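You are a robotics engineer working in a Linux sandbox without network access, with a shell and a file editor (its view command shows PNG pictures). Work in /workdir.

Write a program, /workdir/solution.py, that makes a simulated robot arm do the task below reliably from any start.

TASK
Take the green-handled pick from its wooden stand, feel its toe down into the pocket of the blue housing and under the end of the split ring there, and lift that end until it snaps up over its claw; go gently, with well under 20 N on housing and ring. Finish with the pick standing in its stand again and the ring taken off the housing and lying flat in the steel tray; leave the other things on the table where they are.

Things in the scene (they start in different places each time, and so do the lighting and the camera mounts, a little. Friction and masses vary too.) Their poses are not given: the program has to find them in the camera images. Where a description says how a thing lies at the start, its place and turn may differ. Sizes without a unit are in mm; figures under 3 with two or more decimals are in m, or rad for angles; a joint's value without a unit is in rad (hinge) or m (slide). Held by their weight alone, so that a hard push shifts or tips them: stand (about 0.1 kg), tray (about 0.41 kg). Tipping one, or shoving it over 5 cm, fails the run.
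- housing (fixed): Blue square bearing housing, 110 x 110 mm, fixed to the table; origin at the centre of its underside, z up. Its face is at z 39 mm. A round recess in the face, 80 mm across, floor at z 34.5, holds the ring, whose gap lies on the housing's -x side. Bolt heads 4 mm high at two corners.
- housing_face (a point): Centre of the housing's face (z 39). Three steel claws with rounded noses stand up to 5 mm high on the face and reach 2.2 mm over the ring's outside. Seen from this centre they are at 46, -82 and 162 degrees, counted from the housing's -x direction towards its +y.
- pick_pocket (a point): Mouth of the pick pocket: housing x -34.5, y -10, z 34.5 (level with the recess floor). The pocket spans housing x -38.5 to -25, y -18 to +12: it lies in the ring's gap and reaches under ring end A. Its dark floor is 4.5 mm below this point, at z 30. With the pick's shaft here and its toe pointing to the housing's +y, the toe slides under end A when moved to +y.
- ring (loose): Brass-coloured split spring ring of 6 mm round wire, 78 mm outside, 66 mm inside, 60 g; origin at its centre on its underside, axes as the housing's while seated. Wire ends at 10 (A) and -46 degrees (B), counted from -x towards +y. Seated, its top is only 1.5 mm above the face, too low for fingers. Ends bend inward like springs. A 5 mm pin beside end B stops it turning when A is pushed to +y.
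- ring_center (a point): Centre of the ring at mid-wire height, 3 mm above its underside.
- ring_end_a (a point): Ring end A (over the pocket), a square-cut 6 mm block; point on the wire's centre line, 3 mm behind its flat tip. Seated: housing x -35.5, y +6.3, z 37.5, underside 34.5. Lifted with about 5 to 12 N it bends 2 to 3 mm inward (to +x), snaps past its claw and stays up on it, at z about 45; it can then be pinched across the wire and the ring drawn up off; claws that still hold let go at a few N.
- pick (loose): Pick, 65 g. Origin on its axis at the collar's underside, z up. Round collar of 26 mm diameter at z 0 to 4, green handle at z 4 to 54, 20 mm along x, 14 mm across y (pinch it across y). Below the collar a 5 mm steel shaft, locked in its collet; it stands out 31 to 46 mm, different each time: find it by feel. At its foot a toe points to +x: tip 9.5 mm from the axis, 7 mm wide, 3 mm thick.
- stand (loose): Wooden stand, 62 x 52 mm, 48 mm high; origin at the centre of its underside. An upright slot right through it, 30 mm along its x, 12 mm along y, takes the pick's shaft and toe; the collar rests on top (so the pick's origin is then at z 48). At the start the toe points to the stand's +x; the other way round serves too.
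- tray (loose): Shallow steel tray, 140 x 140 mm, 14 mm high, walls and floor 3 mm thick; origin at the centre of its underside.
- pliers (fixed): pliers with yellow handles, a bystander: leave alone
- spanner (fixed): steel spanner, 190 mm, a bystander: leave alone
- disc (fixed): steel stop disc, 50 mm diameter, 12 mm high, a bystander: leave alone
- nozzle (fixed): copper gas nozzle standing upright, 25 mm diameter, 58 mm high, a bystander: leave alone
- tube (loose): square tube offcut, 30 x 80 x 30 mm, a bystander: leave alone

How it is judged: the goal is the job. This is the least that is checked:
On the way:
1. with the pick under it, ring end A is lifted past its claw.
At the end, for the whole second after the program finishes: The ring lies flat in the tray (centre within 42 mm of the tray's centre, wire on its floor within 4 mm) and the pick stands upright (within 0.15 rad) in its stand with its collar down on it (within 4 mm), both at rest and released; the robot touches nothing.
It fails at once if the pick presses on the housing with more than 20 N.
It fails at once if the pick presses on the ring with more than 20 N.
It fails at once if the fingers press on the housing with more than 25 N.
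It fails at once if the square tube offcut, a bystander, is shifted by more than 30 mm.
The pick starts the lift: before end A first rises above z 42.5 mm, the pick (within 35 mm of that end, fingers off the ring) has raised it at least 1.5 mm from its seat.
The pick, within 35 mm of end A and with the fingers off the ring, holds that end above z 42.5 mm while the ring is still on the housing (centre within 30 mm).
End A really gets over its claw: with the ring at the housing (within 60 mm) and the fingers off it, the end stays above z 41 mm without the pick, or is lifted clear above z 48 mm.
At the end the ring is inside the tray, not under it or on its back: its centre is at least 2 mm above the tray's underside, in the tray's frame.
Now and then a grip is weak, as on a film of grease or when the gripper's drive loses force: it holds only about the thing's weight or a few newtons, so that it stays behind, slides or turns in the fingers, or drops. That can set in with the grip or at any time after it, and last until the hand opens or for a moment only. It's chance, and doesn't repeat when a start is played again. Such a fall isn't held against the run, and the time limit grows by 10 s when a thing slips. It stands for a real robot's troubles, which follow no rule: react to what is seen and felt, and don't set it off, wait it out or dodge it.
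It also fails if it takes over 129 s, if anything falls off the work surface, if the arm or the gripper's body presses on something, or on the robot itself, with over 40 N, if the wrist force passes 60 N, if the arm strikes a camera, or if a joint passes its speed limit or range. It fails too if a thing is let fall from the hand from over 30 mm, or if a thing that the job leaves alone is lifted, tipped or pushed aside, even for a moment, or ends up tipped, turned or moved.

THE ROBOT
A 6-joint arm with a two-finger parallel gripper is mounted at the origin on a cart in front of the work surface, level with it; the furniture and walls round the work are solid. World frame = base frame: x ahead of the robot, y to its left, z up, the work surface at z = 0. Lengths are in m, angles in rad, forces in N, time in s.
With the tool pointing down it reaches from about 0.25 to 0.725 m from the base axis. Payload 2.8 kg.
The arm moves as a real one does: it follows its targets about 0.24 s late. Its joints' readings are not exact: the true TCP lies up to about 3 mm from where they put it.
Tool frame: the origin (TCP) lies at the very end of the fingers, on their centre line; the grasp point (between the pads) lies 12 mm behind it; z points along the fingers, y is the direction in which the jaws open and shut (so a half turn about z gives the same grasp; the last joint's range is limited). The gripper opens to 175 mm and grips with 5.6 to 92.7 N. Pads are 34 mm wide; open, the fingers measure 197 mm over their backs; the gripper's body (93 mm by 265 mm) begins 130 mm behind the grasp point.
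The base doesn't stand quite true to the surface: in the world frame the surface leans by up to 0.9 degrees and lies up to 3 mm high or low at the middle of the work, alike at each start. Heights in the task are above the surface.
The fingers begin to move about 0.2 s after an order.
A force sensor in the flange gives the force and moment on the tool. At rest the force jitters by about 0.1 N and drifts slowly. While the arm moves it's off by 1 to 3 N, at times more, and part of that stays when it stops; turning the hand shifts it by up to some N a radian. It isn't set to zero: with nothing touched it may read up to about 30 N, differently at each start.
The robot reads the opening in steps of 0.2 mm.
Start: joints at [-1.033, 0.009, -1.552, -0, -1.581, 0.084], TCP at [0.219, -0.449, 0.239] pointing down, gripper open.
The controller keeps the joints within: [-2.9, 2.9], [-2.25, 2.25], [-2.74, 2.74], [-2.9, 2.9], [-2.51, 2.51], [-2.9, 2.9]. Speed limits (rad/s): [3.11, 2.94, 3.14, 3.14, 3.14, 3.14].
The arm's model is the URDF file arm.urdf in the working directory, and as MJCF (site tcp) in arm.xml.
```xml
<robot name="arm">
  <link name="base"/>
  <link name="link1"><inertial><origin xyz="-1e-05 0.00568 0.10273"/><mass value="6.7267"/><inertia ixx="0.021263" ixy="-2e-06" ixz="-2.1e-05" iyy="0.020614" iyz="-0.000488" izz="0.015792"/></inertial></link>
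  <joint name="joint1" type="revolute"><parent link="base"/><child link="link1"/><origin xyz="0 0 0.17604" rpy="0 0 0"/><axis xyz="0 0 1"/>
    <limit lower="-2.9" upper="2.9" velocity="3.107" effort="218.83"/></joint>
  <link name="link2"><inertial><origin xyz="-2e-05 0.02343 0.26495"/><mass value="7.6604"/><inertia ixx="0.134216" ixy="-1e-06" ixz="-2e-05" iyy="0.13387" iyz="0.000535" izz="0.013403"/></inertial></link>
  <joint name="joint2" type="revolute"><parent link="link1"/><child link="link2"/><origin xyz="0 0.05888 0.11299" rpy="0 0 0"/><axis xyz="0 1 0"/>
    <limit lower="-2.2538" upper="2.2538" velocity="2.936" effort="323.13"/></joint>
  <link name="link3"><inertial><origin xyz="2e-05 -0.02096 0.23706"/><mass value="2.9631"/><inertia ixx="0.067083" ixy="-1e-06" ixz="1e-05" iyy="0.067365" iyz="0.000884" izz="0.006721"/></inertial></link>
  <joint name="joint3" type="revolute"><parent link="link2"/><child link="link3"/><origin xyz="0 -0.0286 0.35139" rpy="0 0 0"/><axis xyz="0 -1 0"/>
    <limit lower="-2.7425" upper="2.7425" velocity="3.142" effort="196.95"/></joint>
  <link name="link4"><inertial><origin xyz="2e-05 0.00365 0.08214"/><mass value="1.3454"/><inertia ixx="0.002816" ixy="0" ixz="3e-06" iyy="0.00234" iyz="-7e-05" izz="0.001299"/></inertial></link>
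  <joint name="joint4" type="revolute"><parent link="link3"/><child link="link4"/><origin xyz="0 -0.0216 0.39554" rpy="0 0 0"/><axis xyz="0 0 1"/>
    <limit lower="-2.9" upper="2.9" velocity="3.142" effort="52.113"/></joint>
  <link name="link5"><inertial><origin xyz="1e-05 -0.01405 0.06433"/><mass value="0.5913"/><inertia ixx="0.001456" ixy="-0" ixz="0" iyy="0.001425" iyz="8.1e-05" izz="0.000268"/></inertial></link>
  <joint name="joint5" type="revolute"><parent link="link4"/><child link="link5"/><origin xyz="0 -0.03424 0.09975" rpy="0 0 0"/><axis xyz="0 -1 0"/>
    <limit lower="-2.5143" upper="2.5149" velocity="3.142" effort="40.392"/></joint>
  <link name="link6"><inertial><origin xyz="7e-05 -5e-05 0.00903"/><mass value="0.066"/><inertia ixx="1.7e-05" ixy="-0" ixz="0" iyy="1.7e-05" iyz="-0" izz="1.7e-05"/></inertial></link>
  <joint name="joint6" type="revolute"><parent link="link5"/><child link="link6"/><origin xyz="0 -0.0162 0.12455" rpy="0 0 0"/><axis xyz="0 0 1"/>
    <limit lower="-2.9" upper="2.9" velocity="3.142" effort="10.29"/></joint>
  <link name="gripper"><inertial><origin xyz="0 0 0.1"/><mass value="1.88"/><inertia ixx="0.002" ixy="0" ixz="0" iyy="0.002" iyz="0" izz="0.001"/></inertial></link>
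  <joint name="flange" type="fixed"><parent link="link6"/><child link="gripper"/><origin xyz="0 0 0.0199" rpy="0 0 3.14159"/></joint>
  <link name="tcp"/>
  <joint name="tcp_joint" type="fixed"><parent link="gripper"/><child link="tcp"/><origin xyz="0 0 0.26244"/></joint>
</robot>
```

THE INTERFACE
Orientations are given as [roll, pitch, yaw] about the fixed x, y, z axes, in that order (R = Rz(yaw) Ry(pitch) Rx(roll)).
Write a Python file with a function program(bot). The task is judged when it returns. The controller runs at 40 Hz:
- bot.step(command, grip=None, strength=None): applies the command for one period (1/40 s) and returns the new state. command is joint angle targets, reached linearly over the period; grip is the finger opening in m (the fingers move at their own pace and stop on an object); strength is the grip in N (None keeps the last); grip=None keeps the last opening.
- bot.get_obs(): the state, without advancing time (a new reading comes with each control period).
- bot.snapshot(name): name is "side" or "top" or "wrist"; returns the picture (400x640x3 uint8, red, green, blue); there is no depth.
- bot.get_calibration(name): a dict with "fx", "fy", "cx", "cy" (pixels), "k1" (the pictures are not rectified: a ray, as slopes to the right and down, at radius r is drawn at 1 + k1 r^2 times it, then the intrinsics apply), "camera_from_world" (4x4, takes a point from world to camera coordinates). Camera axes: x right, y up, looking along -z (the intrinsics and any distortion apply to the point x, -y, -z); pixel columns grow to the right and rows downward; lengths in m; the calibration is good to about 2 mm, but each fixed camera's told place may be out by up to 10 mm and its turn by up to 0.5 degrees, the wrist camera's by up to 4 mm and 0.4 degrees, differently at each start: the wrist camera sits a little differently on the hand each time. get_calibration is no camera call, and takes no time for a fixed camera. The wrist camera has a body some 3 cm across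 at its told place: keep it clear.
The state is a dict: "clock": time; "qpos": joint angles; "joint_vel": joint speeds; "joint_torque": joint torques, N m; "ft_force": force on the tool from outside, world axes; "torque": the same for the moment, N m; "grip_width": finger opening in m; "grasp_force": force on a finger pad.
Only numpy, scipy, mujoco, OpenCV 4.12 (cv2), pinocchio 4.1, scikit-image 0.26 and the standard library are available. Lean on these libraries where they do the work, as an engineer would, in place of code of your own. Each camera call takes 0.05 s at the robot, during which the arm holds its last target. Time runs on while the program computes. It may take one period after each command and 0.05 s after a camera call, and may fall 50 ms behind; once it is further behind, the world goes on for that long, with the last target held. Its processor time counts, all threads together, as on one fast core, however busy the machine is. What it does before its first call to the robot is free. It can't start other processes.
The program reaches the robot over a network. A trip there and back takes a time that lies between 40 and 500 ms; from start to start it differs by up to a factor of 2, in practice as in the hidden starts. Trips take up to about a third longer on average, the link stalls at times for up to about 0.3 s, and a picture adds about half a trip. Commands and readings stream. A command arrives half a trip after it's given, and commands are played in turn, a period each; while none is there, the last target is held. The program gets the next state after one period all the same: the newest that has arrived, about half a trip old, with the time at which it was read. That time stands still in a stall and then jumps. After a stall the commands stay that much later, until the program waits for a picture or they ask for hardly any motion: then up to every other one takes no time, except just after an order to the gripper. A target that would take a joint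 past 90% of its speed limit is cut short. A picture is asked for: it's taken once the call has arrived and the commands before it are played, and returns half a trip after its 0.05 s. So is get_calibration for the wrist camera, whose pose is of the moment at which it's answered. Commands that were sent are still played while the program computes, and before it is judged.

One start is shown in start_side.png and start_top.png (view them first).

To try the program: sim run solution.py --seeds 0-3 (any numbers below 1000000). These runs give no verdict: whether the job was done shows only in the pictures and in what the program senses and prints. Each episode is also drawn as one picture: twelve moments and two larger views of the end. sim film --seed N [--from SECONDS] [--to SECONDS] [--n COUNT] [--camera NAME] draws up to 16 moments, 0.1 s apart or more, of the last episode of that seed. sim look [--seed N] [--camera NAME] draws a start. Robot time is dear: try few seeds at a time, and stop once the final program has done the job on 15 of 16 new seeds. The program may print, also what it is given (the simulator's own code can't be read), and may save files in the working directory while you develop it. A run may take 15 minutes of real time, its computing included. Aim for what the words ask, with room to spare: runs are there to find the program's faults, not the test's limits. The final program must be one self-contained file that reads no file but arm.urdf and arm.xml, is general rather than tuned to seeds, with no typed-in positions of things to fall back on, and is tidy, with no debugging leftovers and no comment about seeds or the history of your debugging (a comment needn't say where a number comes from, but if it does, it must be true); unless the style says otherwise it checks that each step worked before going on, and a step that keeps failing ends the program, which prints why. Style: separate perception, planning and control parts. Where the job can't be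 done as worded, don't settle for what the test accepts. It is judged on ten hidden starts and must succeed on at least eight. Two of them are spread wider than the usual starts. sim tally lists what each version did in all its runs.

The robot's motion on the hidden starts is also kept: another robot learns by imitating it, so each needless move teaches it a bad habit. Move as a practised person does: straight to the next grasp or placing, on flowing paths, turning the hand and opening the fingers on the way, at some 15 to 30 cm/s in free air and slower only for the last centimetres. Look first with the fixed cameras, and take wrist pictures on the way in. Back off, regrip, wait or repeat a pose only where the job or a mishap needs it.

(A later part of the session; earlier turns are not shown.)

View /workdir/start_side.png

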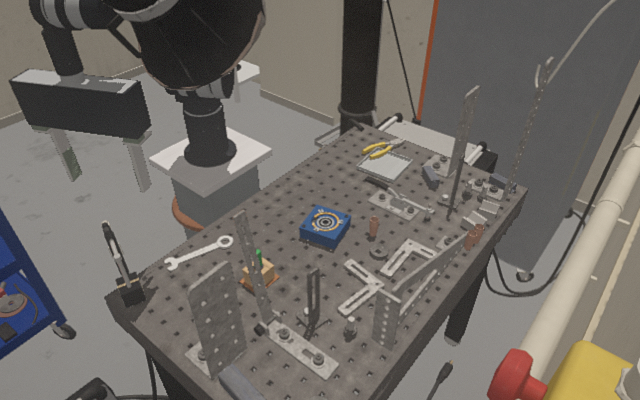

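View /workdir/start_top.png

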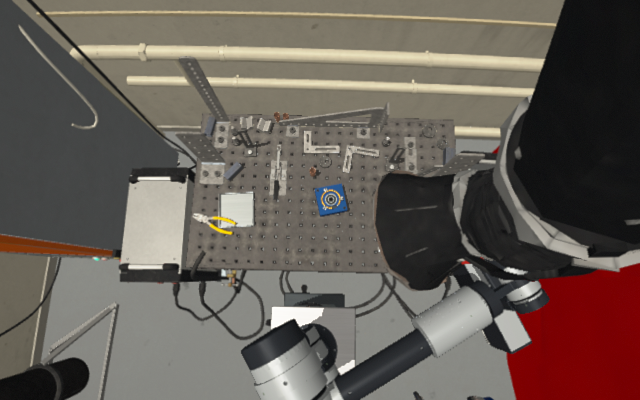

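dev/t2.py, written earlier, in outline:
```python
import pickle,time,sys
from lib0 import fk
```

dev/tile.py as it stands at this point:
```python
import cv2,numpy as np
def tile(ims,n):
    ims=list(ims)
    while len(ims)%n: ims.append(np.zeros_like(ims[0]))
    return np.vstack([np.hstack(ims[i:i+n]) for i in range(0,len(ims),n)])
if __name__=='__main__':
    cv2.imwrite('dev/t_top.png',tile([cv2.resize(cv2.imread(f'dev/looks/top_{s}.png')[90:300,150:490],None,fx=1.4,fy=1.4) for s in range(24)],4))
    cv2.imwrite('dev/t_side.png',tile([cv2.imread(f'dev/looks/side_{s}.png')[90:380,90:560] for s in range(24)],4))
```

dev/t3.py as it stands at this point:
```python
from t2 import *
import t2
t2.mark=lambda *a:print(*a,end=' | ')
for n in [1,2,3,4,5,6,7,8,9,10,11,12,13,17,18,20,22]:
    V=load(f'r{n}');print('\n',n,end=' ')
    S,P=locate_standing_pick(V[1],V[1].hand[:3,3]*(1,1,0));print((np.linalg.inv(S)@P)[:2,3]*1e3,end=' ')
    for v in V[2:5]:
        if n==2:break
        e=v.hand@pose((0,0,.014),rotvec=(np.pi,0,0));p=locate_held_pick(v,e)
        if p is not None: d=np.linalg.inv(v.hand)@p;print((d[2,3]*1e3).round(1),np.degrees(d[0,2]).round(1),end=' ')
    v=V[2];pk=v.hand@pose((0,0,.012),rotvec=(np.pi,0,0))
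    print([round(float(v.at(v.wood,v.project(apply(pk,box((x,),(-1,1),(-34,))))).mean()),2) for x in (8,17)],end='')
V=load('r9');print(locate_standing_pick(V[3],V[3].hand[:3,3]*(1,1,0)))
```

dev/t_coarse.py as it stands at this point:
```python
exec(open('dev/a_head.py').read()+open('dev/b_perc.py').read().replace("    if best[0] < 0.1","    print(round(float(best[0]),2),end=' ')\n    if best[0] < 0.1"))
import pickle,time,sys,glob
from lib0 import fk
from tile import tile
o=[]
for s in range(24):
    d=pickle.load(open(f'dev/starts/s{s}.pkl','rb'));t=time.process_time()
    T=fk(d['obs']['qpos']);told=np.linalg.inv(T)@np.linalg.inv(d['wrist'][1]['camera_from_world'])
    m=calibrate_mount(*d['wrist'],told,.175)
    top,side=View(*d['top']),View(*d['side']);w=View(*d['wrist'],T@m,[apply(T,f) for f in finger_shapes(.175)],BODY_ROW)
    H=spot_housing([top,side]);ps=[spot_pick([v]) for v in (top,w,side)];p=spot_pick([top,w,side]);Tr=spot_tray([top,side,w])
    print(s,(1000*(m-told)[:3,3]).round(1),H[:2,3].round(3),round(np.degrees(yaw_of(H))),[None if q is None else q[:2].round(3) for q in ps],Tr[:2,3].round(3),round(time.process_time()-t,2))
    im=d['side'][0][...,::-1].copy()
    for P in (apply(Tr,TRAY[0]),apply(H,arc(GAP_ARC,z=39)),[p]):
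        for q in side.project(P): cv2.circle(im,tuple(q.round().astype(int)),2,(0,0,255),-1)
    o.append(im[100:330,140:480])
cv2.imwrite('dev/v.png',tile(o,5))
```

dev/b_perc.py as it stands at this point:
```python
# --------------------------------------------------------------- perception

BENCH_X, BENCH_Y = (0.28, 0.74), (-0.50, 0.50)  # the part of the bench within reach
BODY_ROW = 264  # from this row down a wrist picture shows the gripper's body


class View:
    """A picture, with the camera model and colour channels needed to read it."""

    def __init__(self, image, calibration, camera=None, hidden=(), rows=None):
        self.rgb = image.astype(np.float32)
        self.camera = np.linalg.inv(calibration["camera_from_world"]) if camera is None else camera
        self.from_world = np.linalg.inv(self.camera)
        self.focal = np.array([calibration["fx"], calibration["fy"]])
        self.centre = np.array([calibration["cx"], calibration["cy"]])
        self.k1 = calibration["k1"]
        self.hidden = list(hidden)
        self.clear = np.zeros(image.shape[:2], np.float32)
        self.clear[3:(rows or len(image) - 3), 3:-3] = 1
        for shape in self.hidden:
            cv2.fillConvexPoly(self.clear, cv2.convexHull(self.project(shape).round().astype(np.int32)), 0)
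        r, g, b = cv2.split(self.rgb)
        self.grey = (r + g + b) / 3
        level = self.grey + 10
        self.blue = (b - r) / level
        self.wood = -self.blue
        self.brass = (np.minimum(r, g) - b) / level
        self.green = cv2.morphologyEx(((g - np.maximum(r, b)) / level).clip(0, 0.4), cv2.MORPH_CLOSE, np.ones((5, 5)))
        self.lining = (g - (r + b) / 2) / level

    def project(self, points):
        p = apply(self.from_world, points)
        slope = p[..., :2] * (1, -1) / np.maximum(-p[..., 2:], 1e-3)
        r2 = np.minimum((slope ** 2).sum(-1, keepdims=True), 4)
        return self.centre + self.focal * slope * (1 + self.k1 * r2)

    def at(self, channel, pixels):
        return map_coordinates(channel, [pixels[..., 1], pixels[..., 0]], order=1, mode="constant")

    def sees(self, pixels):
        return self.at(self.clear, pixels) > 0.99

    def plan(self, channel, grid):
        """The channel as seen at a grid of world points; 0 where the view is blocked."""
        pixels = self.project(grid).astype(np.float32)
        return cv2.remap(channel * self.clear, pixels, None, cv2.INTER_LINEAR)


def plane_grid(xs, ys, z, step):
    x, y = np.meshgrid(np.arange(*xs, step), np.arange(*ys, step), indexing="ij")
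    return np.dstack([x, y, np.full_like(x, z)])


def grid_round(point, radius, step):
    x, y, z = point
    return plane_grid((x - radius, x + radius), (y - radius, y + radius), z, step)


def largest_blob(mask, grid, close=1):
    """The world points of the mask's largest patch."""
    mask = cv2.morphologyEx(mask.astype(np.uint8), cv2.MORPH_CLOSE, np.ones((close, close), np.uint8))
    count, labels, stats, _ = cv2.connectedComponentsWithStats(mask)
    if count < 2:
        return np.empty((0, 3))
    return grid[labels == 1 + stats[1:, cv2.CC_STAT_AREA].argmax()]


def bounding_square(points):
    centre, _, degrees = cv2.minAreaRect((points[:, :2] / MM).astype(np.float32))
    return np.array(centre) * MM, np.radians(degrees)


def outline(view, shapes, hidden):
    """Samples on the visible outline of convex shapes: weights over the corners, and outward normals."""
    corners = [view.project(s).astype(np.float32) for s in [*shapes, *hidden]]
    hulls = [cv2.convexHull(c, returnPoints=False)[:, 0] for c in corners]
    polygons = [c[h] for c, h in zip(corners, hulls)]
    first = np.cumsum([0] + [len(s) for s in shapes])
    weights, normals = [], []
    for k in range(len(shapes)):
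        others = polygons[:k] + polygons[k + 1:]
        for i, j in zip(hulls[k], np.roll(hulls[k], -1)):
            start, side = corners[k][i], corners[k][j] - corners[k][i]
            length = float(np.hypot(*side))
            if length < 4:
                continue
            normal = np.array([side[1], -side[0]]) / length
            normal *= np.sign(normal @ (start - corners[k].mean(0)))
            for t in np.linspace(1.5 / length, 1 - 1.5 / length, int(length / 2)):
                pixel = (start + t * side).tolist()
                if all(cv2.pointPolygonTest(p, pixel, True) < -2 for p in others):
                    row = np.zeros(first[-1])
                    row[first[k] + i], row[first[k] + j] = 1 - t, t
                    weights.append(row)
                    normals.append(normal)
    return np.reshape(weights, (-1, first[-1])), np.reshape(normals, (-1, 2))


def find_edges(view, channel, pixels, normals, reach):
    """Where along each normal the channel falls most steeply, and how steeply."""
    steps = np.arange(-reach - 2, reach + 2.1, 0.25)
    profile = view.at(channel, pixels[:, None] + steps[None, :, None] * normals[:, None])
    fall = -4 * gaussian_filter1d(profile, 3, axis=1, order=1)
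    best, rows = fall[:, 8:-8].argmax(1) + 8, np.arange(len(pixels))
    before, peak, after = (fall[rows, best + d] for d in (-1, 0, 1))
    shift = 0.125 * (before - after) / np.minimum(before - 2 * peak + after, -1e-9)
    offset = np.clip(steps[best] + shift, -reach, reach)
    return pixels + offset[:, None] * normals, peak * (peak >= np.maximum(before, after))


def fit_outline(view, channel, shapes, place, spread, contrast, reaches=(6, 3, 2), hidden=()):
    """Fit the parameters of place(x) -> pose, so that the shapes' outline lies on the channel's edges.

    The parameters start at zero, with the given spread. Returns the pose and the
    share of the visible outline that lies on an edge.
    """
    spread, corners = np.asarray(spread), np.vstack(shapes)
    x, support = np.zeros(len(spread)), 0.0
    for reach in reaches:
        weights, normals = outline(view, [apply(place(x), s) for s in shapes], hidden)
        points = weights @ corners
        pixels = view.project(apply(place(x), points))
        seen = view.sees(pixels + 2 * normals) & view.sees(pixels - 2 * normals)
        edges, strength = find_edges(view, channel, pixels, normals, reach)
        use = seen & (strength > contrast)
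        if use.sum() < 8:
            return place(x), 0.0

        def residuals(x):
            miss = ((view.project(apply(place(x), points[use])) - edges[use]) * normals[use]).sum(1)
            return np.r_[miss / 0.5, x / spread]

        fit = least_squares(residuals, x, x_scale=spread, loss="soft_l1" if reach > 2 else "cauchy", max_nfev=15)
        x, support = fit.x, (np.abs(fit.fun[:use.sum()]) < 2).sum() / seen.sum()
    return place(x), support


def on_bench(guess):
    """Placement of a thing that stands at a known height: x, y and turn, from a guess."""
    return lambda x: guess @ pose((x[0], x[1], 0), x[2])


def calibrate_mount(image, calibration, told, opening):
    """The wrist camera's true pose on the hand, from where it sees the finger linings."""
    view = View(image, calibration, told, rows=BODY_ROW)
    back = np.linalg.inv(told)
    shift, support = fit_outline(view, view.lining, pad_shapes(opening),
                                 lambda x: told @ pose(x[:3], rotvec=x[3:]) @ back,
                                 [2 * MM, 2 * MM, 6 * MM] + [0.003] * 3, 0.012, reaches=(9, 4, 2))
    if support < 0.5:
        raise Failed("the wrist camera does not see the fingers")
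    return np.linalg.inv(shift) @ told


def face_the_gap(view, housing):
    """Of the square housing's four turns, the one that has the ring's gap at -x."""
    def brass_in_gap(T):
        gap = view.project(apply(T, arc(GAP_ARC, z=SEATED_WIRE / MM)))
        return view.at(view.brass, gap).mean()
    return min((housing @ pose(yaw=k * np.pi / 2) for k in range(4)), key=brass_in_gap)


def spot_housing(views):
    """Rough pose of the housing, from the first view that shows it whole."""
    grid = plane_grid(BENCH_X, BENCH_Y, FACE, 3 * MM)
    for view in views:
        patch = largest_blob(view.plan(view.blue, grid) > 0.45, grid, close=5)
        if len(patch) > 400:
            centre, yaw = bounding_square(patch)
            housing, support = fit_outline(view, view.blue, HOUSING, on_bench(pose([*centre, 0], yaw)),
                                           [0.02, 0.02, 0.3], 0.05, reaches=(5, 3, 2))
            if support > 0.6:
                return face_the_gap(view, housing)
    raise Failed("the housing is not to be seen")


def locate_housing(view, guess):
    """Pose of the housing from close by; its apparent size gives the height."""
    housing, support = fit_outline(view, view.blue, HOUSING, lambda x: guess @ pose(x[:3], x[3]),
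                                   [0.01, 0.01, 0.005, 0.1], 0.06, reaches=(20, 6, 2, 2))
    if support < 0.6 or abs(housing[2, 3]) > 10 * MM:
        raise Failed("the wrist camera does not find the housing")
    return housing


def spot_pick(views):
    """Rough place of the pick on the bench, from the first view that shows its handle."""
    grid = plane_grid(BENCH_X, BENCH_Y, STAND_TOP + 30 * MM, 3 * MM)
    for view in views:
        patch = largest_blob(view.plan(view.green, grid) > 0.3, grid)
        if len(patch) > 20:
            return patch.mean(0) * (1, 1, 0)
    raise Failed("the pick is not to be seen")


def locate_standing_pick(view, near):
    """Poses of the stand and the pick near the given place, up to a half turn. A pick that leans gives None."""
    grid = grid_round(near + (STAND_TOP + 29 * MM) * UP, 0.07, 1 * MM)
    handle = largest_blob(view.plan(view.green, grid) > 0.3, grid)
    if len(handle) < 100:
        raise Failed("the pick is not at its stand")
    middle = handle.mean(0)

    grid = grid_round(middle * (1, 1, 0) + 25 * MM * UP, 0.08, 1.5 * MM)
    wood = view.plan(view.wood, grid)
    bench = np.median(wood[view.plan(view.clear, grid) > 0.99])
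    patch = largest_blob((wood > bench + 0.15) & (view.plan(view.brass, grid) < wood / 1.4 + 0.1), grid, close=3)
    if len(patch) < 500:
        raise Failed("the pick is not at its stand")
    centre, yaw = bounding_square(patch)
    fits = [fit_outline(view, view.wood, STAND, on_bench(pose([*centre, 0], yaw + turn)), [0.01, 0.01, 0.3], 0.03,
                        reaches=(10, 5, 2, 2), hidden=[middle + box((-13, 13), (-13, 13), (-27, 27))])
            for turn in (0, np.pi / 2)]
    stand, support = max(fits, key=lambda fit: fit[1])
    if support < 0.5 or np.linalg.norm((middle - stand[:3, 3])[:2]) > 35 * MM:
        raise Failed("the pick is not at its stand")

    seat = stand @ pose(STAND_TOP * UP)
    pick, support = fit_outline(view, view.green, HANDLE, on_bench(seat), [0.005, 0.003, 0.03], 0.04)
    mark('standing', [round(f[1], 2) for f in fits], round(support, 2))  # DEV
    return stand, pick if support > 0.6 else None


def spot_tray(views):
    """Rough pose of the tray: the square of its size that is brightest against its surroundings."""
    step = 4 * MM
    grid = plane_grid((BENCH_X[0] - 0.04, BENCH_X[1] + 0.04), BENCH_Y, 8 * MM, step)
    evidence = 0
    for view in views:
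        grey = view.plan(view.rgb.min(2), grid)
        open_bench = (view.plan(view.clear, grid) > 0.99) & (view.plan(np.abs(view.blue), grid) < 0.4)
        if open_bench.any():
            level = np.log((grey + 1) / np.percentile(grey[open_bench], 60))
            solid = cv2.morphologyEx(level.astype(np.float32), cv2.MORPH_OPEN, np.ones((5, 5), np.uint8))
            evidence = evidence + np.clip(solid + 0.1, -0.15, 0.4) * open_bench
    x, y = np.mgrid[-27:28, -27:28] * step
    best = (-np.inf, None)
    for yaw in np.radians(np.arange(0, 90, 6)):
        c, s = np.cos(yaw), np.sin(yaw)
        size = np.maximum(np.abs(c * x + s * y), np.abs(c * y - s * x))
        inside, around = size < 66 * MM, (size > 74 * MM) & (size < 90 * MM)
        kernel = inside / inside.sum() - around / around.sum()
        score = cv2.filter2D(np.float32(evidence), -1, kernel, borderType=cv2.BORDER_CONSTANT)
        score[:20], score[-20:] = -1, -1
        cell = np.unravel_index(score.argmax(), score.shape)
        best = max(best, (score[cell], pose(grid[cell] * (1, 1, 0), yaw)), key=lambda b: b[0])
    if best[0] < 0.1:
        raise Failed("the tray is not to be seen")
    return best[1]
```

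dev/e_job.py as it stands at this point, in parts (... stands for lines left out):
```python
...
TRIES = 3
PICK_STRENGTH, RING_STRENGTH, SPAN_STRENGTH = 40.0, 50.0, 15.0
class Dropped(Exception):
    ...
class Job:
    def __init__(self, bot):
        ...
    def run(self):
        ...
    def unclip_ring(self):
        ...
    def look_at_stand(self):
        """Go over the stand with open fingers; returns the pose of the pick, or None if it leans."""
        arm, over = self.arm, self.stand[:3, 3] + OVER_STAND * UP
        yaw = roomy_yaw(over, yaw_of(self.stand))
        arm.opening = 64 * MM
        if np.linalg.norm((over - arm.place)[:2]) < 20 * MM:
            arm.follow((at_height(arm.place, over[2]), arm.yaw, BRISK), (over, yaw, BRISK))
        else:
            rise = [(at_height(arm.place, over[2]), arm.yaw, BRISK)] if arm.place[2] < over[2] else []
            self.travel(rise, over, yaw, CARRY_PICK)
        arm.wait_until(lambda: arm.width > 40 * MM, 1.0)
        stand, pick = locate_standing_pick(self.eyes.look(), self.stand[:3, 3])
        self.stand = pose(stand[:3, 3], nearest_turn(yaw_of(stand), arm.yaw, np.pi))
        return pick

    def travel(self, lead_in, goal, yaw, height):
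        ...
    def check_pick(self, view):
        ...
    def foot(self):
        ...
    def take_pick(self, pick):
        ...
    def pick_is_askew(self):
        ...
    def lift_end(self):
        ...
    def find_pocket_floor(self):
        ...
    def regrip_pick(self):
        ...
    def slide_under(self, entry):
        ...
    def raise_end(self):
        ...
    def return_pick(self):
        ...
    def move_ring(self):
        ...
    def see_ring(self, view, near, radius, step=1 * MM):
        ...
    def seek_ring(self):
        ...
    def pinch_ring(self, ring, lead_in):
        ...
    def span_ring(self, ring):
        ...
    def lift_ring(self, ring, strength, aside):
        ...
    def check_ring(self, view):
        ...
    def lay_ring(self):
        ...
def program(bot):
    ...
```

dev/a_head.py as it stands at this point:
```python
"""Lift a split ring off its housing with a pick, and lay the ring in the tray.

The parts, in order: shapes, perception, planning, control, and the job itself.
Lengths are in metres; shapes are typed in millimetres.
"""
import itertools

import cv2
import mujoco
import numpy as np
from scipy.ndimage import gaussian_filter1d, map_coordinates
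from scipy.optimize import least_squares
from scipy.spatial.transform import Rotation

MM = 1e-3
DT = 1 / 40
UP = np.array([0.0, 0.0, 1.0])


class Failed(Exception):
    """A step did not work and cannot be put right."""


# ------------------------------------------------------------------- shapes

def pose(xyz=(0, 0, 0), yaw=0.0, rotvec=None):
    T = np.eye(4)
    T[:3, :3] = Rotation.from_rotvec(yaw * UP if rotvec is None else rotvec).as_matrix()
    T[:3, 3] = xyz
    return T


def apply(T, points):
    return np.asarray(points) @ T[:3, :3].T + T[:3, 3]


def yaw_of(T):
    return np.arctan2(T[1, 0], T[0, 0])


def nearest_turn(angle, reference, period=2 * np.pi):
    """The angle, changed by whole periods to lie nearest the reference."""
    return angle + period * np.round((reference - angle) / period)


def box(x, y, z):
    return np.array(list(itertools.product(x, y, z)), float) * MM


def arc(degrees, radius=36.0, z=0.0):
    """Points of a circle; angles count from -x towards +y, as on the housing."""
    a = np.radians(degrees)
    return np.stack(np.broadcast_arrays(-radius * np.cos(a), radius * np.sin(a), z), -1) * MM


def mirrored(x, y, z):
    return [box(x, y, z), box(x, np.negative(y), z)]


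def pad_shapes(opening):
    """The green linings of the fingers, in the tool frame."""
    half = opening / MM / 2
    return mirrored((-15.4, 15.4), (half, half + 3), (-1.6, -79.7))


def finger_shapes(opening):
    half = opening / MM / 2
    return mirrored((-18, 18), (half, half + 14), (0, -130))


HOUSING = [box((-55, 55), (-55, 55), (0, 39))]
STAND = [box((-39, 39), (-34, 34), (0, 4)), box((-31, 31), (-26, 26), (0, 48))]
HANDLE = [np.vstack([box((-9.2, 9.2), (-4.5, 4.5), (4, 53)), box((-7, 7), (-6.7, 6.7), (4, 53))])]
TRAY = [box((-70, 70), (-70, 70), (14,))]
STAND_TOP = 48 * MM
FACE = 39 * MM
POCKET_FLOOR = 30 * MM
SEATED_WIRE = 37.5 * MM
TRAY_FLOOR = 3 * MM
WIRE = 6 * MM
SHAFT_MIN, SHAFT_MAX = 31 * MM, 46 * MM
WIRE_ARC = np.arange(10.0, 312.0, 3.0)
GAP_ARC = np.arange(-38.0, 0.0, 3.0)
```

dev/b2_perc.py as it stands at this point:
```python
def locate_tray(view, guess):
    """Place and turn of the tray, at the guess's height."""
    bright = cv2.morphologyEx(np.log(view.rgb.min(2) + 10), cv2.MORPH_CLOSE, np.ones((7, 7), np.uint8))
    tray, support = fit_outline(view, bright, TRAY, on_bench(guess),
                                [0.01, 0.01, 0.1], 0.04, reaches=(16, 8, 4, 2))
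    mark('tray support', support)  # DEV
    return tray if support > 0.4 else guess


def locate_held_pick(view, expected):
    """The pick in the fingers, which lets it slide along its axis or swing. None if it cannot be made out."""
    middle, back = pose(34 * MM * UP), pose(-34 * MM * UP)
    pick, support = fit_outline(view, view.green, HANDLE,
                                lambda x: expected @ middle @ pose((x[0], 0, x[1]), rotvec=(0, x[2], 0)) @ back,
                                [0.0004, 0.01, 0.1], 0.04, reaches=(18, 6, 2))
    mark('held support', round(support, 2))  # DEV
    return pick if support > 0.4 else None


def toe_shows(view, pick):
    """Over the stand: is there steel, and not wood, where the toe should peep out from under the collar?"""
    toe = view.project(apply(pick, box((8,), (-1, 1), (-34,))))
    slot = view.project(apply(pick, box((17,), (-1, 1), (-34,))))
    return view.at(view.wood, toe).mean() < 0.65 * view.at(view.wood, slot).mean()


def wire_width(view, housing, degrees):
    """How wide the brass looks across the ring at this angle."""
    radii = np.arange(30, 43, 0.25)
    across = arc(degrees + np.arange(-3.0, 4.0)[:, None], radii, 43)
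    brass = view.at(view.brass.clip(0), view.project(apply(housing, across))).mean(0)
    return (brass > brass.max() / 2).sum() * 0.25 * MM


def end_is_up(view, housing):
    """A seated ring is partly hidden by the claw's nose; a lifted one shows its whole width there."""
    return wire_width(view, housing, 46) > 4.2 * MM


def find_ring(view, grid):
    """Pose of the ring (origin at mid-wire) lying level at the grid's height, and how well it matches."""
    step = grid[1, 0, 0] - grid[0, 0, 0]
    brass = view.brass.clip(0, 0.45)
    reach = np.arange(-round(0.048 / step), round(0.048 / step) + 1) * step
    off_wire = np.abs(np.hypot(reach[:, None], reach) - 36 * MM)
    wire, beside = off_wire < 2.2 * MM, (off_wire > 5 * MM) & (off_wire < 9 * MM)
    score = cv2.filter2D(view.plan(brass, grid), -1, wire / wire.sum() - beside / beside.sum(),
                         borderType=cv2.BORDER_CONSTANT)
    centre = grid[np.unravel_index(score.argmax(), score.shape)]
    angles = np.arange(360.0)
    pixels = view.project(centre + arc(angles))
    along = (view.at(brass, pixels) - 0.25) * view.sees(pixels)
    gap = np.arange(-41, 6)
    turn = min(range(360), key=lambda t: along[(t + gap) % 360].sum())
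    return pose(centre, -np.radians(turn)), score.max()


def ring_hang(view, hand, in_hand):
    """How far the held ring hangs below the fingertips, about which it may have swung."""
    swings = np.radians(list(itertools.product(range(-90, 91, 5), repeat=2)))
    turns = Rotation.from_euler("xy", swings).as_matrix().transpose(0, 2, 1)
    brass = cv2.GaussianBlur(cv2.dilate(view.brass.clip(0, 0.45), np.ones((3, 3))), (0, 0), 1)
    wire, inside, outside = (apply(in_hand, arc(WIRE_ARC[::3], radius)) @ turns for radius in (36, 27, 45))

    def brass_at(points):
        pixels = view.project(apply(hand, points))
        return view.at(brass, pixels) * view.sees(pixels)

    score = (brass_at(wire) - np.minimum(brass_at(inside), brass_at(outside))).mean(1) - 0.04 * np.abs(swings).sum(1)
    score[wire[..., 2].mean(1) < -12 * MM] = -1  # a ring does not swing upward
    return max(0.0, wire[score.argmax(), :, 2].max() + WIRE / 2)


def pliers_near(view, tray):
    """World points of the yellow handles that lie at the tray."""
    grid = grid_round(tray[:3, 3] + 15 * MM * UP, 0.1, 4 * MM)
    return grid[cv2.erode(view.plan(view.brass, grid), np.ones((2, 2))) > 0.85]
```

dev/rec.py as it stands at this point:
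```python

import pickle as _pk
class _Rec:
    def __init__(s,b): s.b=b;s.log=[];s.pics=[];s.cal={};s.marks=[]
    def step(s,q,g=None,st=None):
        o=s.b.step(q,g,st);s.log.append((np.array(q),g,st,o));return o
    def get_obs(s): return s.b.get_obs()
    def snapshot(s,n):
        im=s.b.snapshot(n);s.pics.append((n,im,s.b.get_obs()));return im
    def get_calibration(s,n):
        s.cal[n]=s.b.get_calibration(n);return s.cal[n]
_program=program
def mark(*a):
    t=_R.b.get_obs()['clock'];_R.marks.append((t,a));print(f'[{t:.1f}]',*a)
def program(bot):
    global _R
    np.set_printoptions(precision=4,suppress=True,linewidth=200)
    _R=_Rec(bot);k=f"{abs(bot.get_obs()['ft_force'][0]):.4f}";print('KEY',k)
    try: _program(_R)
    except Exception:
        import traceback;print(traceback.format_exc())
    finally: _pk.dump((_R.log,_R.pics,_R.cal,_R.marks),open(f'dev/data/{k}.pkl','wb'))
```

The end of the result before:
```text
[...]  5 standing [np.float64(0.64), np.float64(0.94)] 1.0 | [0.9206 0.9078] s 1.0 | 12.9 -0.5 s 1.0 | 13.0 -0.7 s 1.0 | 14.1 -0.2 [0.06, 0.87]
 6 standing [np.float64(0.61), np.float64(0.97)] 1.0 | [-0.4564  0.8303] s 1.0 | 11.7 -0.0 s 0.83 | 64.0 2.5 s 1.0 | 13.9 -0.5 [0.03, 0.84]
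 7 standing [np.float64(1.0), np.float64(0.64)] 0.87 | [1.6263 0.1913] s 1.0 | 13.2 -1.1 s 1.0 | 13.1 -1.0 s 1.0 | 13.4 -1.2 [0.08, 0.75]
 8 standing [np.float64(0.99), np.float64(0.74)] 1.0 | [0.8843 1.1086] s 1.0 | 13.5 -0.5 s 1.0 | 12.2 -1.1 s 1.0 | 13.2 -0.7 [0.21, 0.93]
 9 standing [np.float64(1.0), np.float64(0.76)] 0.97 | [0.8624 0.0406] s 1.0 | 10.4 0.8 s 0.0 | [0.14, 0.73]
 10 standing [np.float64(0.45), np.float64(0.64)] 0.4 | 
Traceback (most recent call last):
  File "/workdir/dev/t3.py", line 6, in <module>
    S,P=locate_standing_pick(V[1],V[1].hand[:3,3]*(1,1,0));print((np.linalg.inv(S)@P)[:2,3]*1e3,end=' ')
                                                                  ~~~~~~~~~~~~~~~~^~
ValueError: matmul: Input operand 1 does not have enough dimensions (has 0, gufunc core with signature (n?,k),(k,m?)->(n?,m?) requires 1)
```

```bash
cd /workdir; cat > dev/t4.py <<'E'
from t2 import *
from tile import tile
o=[]
for n in (10,1):
    v=load(f'r{n}')[1];c=lambda x:cv2.resize(np.ascontiguousarray(x[130:270,245:385]),(630,630),interpolation=cv2.INTER_CUBIC)
    g=lambda x:cv2.cvtColor(np.clip(x*250+30,0,255).astype(np.uint8),cv2.COLOR_GRAY2BGR)
    im=v.rgb[...,::-1].astype(np.uint8).copy();S,P=locate_standing_pick(v,v.hand[:3,3]*(1,1,0))
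    for q in v.project(apply(S,np.vstack(STAND))): im[int(round(q[1])),int(round(q[0]))]=(0,0,255)
    o+=[c(im),c(g(v.wood)),c(g(v.brass-v.wood/1.4+.3))]
cv2.imwrite('dev/v.png',tile(o,3))
E
python dev/t4.py
```

View /workdir/dev/v.png

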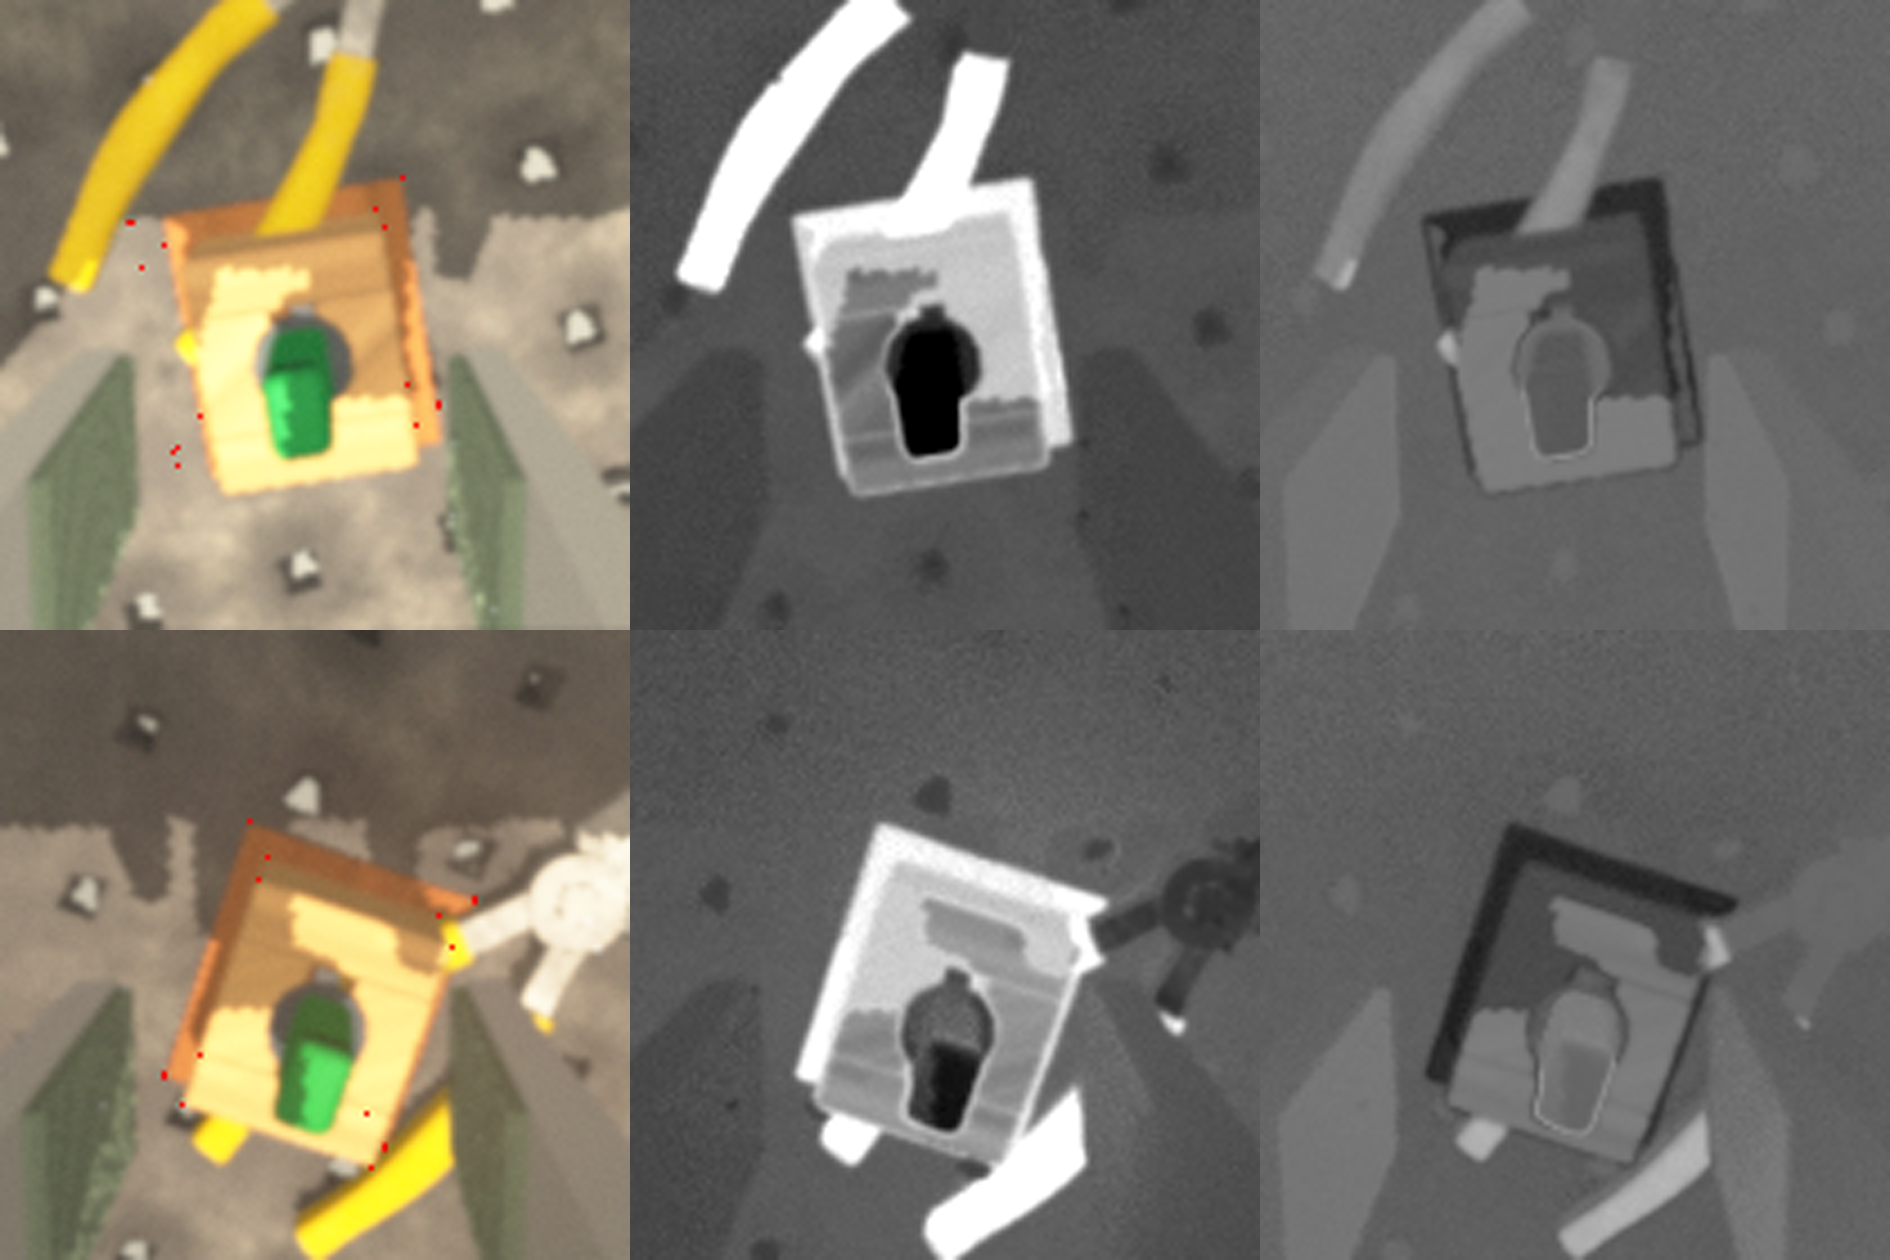

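```bash
cd /workdir; python - <<'E'
s=open('dev/b_perc.py').read()
i=s.index('def locate_standing_pick(');j=s.index('def spot_tray')
s=s[:i]+'''def locate_standing_pick(view, guess):
    """Poses of the stand and the pick near a guessed stand, up to a half turn. A pick that leans gives None."""
    grid = grid_round(guess[:3, 3] + (STAND_TOP + 29 * MM) * UP, 0.07, 1 * MM)
    handle = largest_blob(view.plan(view.green, grid) > 0.3, grid)
    if len(handle) < 100:
        raise Failed("the pick is not at its stand")
    middle = handle.mean(0)
    starts = [pose(middle * (1, 1, 0), yaw_of(guess) + turn) for turn in np.radians((0, 30, -30, 60, -60, 90))]
    fits = []
    for start in [*starts, guess]:
        stand, on_wood = fit_outline(view, view.wood, STAND, on_bench(start), [0.01, 0.01, 0.3], 0.03,
                                     reaches=(10, 5, 2, 2), hidden=[middle + box((-13, 13), (-13, 13), (-27, 27))])
        pick, on_green = fit_outline(view, view.green, HANDLE, on_bench(stand @ pose(STAND_TOP * UP)),
                                     [0.005, 0.003, 0.03], 0.04)
        fits.append((on_wood, on_green, stand, pick))
        if min(on_wood, on_green) > 0.85:
            break
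    on_wood, on_green, stand, pick = max(fits, key=lambda fit: 2 * fit[0] + fit[1])
    mark('standing', [(round(float(f[0]), 2), round(float(f[1]), 2)) for f in fits])  # DEV
    if on_wood < 0.5 or np.linalg.norm((middle - stand[:3, 3])[:2]) > 35 * MM:
        raise Failed("the pick is not at its stand")
    return stand, pick if on_green > 0.65 and np.linalg.norm((pick - stand)[:2, 3]) < 8 * MM else None


'''+s[j:]
open('dev/b_perc.py','w').write(s)
E
sed -i 's/locate_standing_pick(self.eyes.look(), self.stand\[:3, 3\])/locate_standing_pick(self.eyes.look(), self.stand)/' dev/e_job.py
sed -i 's/box((-9.2, 9.2), (-4.5, 4.5), (4, 53)), box((-7, 7), (-6.7, 6.7), (4, 53))/box((-9.5, 9.5), (-4.5, 4.5), (4, 53)), box((-7, 7), (-7, 7), (4, 53))/' dev/a_head.py
sed -i 's/V\[\([13]\)\].hand\[:3,3\]\*(1,1,0))/pose(V[\1].hand[:3,3]*(1,1,0),yaw_of(V[\1].hand)))/' dev/t3.py; python dev/t3.py | sed 's/held support/s/g'
```

```text

 1 standing [(0.88, 0.81), (0.18, 0.31), (0.88, 0.81), (0.72, 0.41), (0.16, 0.81), (0.72, 0.41), (0.88, 0.81)] | [-0.8391 -0.4337] s 1.0 | 11.6 0.5 s 1.0 | 16.3 0.5 s 1.0 | 14.5 0.6 [0.27, 0.89]
 2 standing [(0.98, 1.0)] | [0.3677 0.0697] [-0.24, 0.04]
 3 standing [(0.99, 0.97)] | [1.7923 0.0711] s 1.0 | 12.2 0.0 s 1.0 | 12.2 0.1 s 1.0 | 13.1 0.5 [0.09, 0.72]
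 4 standing [(1.0, 1.0)] | [0.9483 0.0474] s 1.0 | 11.1 0.1 s 1.0 | 11.0 0.1 s 1.0 | 12.3 0.9 [0.1, 0.66]
 5 standing [(0.94, 0.97)] | [0.9021 0.849 ] s 1.0 | 13.1 0.2 s 1.0 | 13.3 -0.0 s 1.0 | 14.4 0.5 [0.06, 0.87]
 6 standing [(0.97, 0.97)] | [-0.4141  0.678 ] s 1.0 | 12.0 0.7 s 0.77 | 81.7 1.0 s 1.0 | 14.1 0.3 [0.03, 0.84]
 7 standing [(1.0, 0.83), (1.0, 0.83), (1.0, 0.83), (0.17, 0.53), (0.2, 0.27), (0.64, 0.38), (1.0, 0.83)] | [1.4455 0.0833] s 1.0 | 13.4 -0.3 s 1.0 | 13.4 -0.3 s 1.0 | 13.7 -0.4 [0.08, 0.75]
 8 standing [(0.99, 0.87)] | [0.6759 0.8661] s 1.0 | 13.8 0.3 s 1.0 | 12.5 -0.4 s 1.0 | 13.5 0.1 [0.21, 0.93]
 9 standing [(1.0, 0.84), (0.76, 0.47), (1.0, 0.84), (0.76, 0.47), (1.0, 0.84), (0.23, 0.3), (1.0, 0.84)] | [0.9262 0.2684] s 1.0 | 10.6 1.5 s 0.0 | [0.14, 0.73]
 10 standing [(0.81, 0.87), (0.83, 0.87), (0.15, 0.63), (0.17, 0.39), (0.64, 0.4), (0.39, 0.4), (0.81, 0.87)] | [ 0.8707 -0.6212] s 1.0 | 11.1 -0.3 s 1.0 | 11.4 -0.2 s 1.0 | 12.0 0.2 [0.08, 0.69]
 11 standing [(1.0, 1.0)] | [-0.4674  1.6702] s 1.0 | 12.1 0.3 s 1.0 | 12.1 -0.1 s 1.0 | 12.6 0.1 [0.01, 0.89]
 12 standing [(1.0, 0.91)] | [1.3402 0.2583] s 1.0 | 12.5 -0.3 s 1.0 | 12.6 -0.2 s 1.0 | 13.9 0.3 [0.02, 0.7]
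 13 standing [(0.96, 1.0)] | [1.68   0.5607] s 1.0 | 11.6 0.1 s 1.0 | 11.2 0.3 s 1.0 | 12.5 0.7 [0.05, 0.69]
 17 standing [(1.0, 1.0)] | [ 0.3729 -0.1836] s 1.0 | 11.8 -0.5 s 1.0 | 11.6 -0.7 s 1.0 | 12.5 -0.3 [0.15, 0.86]
 18 standing [(0.99, 1.0)] | [0.9668 0.2415] s 1.0 | 12.9 -0.2 s 1.0 | 12.9 -0.2 s 1.0 | 13.2 0.0 [0.14, 0.83]
 20 standing [(1.0, 1.0)] | [-1.3574  0.351 ] s 1.0 | 12.7 -0.2 s 1.0 | 12.3 0.0 s 1.0 | 13.5 0.6 [0.04, 0.73]
 22 standing [(1.0, 1.0)] | [-1.6097 -0.2525] s 1.0 | 11.5 -0.2 s 1.0 | 17.8 -0.5 s 1.0 | 18.3 -0.2 [0.06, 0.92]standing [(1.0, 0.0), (0.16, 0.39), (1.0, 0.0), (0.22, 0.0), (0.15, 0.67), (0.64, 0.43), (1.0, 0.0)] | (array([[ 0.3328, -0.943 ,  0.    ,  0.4271],
       [ 0.943 ,  0.3328,  0.    , -0.3147],
       [ 0.    ,  0.    ,  1.    ,  0.    ],
       [ 0.    ,  0.    ,  0.    ,  1.    ]]), None)
```

```bash
cd /workdir; sed -i 's/if min(on_wood, on_green) > 0.85/if min(on_wood, on_green) > 0.8/' dev/b_perc.py
cat > dev/inj.py <<'E'

# fault injection: FAULTS = [(mark name, delay, mode, duration)], in order
_step0=_Rec.step;_mark0=mark;_S={'armed':None,'on':None}
def mark(*a):
    _mark0(*a)
    if FAULTS and _S['armed'] is None and _S['on'] is None and a[0]==FAULTS[0][0]: _S['armed']=_R.b.get_obs()['clock']
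def _step(s,q,g=None,st=None):
    o=s.b.get_obs();t=o['clock']
    if _S['armed'] is not None:
        if g!=0 or o['grasp_force']<5: _S['armed']=t
        elif t>_S['armed']+FAULTS[0][1]:
            f=FAULTS.pop(0);_S['on']=(f[2],t+f[3],o['grip_width']);_S['armed']=None;print(f'   >>> [{t:.1f}] inject',f)
    if _S['on']:
        m,end,w=_S['on']
        if t>end or g>0: _S['on']=None
        elif m=='light': st=5.6
        elif m=='loose': g=w+.0012
        elif m=='drop': g=w+.012
    return _step0(s,q,g,st)
_Rec.step=_step
E
cat > dev/goi.sh <<'E'
#!/bin/bash
cd /workdir; (cat dev/a_head.py dev/b_perc.py dev/b2_perc.py dev/c_plan.py dev/d_ctrl.py dev/e_job.py dev/rec.py; echo "FAULTS=$2"; cat dev/inj.py; echo "$3") > dev/run.py
sim run dev/run.py --seeds $1 > dev/o.txt; grep -v -E "support|standing" dev/o.txt
python - <<'P'
import re,os
for s,k in re.findall(r'seed (\d+): .*?KEY ([\d.]+)',open('dev/o.txt').read(),re.S):
    if os.path.exists(f'dev/data/{k}.pkl'): os.rename(f'dev/data/{k}.pkl',f'dev/data/i{s}.pkl')
P
E
chmod +x dev/goi.sh
dev/goi.sh 12 "[('stand',0.1,'light',99),('housing',1,'light',99),('slid',0.1,'light',99),('ring',0.05,'light',99),('held ring',0.6,'drop',0.6)]"
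dev/goi.sh 4 "[('housing',2.5,'loose',99),('ring',0.9,'drop',0.6),('ring',1.0,'light',99)]"
```

```text
seed 12: ran (33.42 s, 0.38 s of it while the program computed)
  peaks (forces smoothed over 0.04 s; joint_speed as a share of its limit): {'wrist_N': 8.49, 'joint_speed': 0.32}
  printed:
    KEY 4.0494
    [6.6] stand [0.4172 0.3707 0.    ] 1.4541821905479435 [-0.0001  0.0013  0.048 ]
       >>> [9.0] inject ('stand', 0.1, 'light', 99)
    [10.3] held [ 0.131 -0.    11.991] -0.2
    the pick is not held well - putting it back
    [13.7] seated True 2.106472442851448
    [16.1] stand [0.4175 0.3707 0.    ] 1.4535186149509371 [-0.0002  0.0011  0.048 ]
    [19.7] held [ 0.123   0.     11.9914] -0.2
    [22.0] held [ 0.0579  0.     12.0589] -0.1
    [22.0] housing [0.4386 0.1642 0.    ] 0.313839439395558 0.0035
       >>> [23.1] inject ('housing', 1, 'light', 99)
    the pick slides in the fingers - gripping it again where it stands
    the pick slipped out of the fingers
    stopped: the pick is not at its stand
seed 12 drawn, picture: /workdir/pics/film_56_12.png
1 run
seed 4: ran (29.17 s, 0.29 s of it while the program computed)
  peaks (forces smoothed over 0.04 s; joint_speed as a share of its limit): {'wrist_N': 2.06, 'joint_speed': 0.26}
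  printed:
    KEY 11.0812
    [5.9] stand [0.5104 0.2147 0.    ] 1.548850152475181 [-0.0001  0.001   0.048 ]
    [9.5] held [ 0.056   0.     11.5668] -0.1
    [11.9] held [ 0.0272  0.     11.4104] -0.1
    [11.9] housing [ 0.536  -0.0364  0.0001] -0.3438408346850982 0.003
       >>> [14.4] inject ('housing', 2.5, 'loose', 99)
    the pick slides in the fingers - gripping it again where it stands
    the pick slipped out of the fingers
    stopped: the pick is not at its stand
seed 4 drawn, picture: /workdir/pics/film_57_4.png
1 run
```

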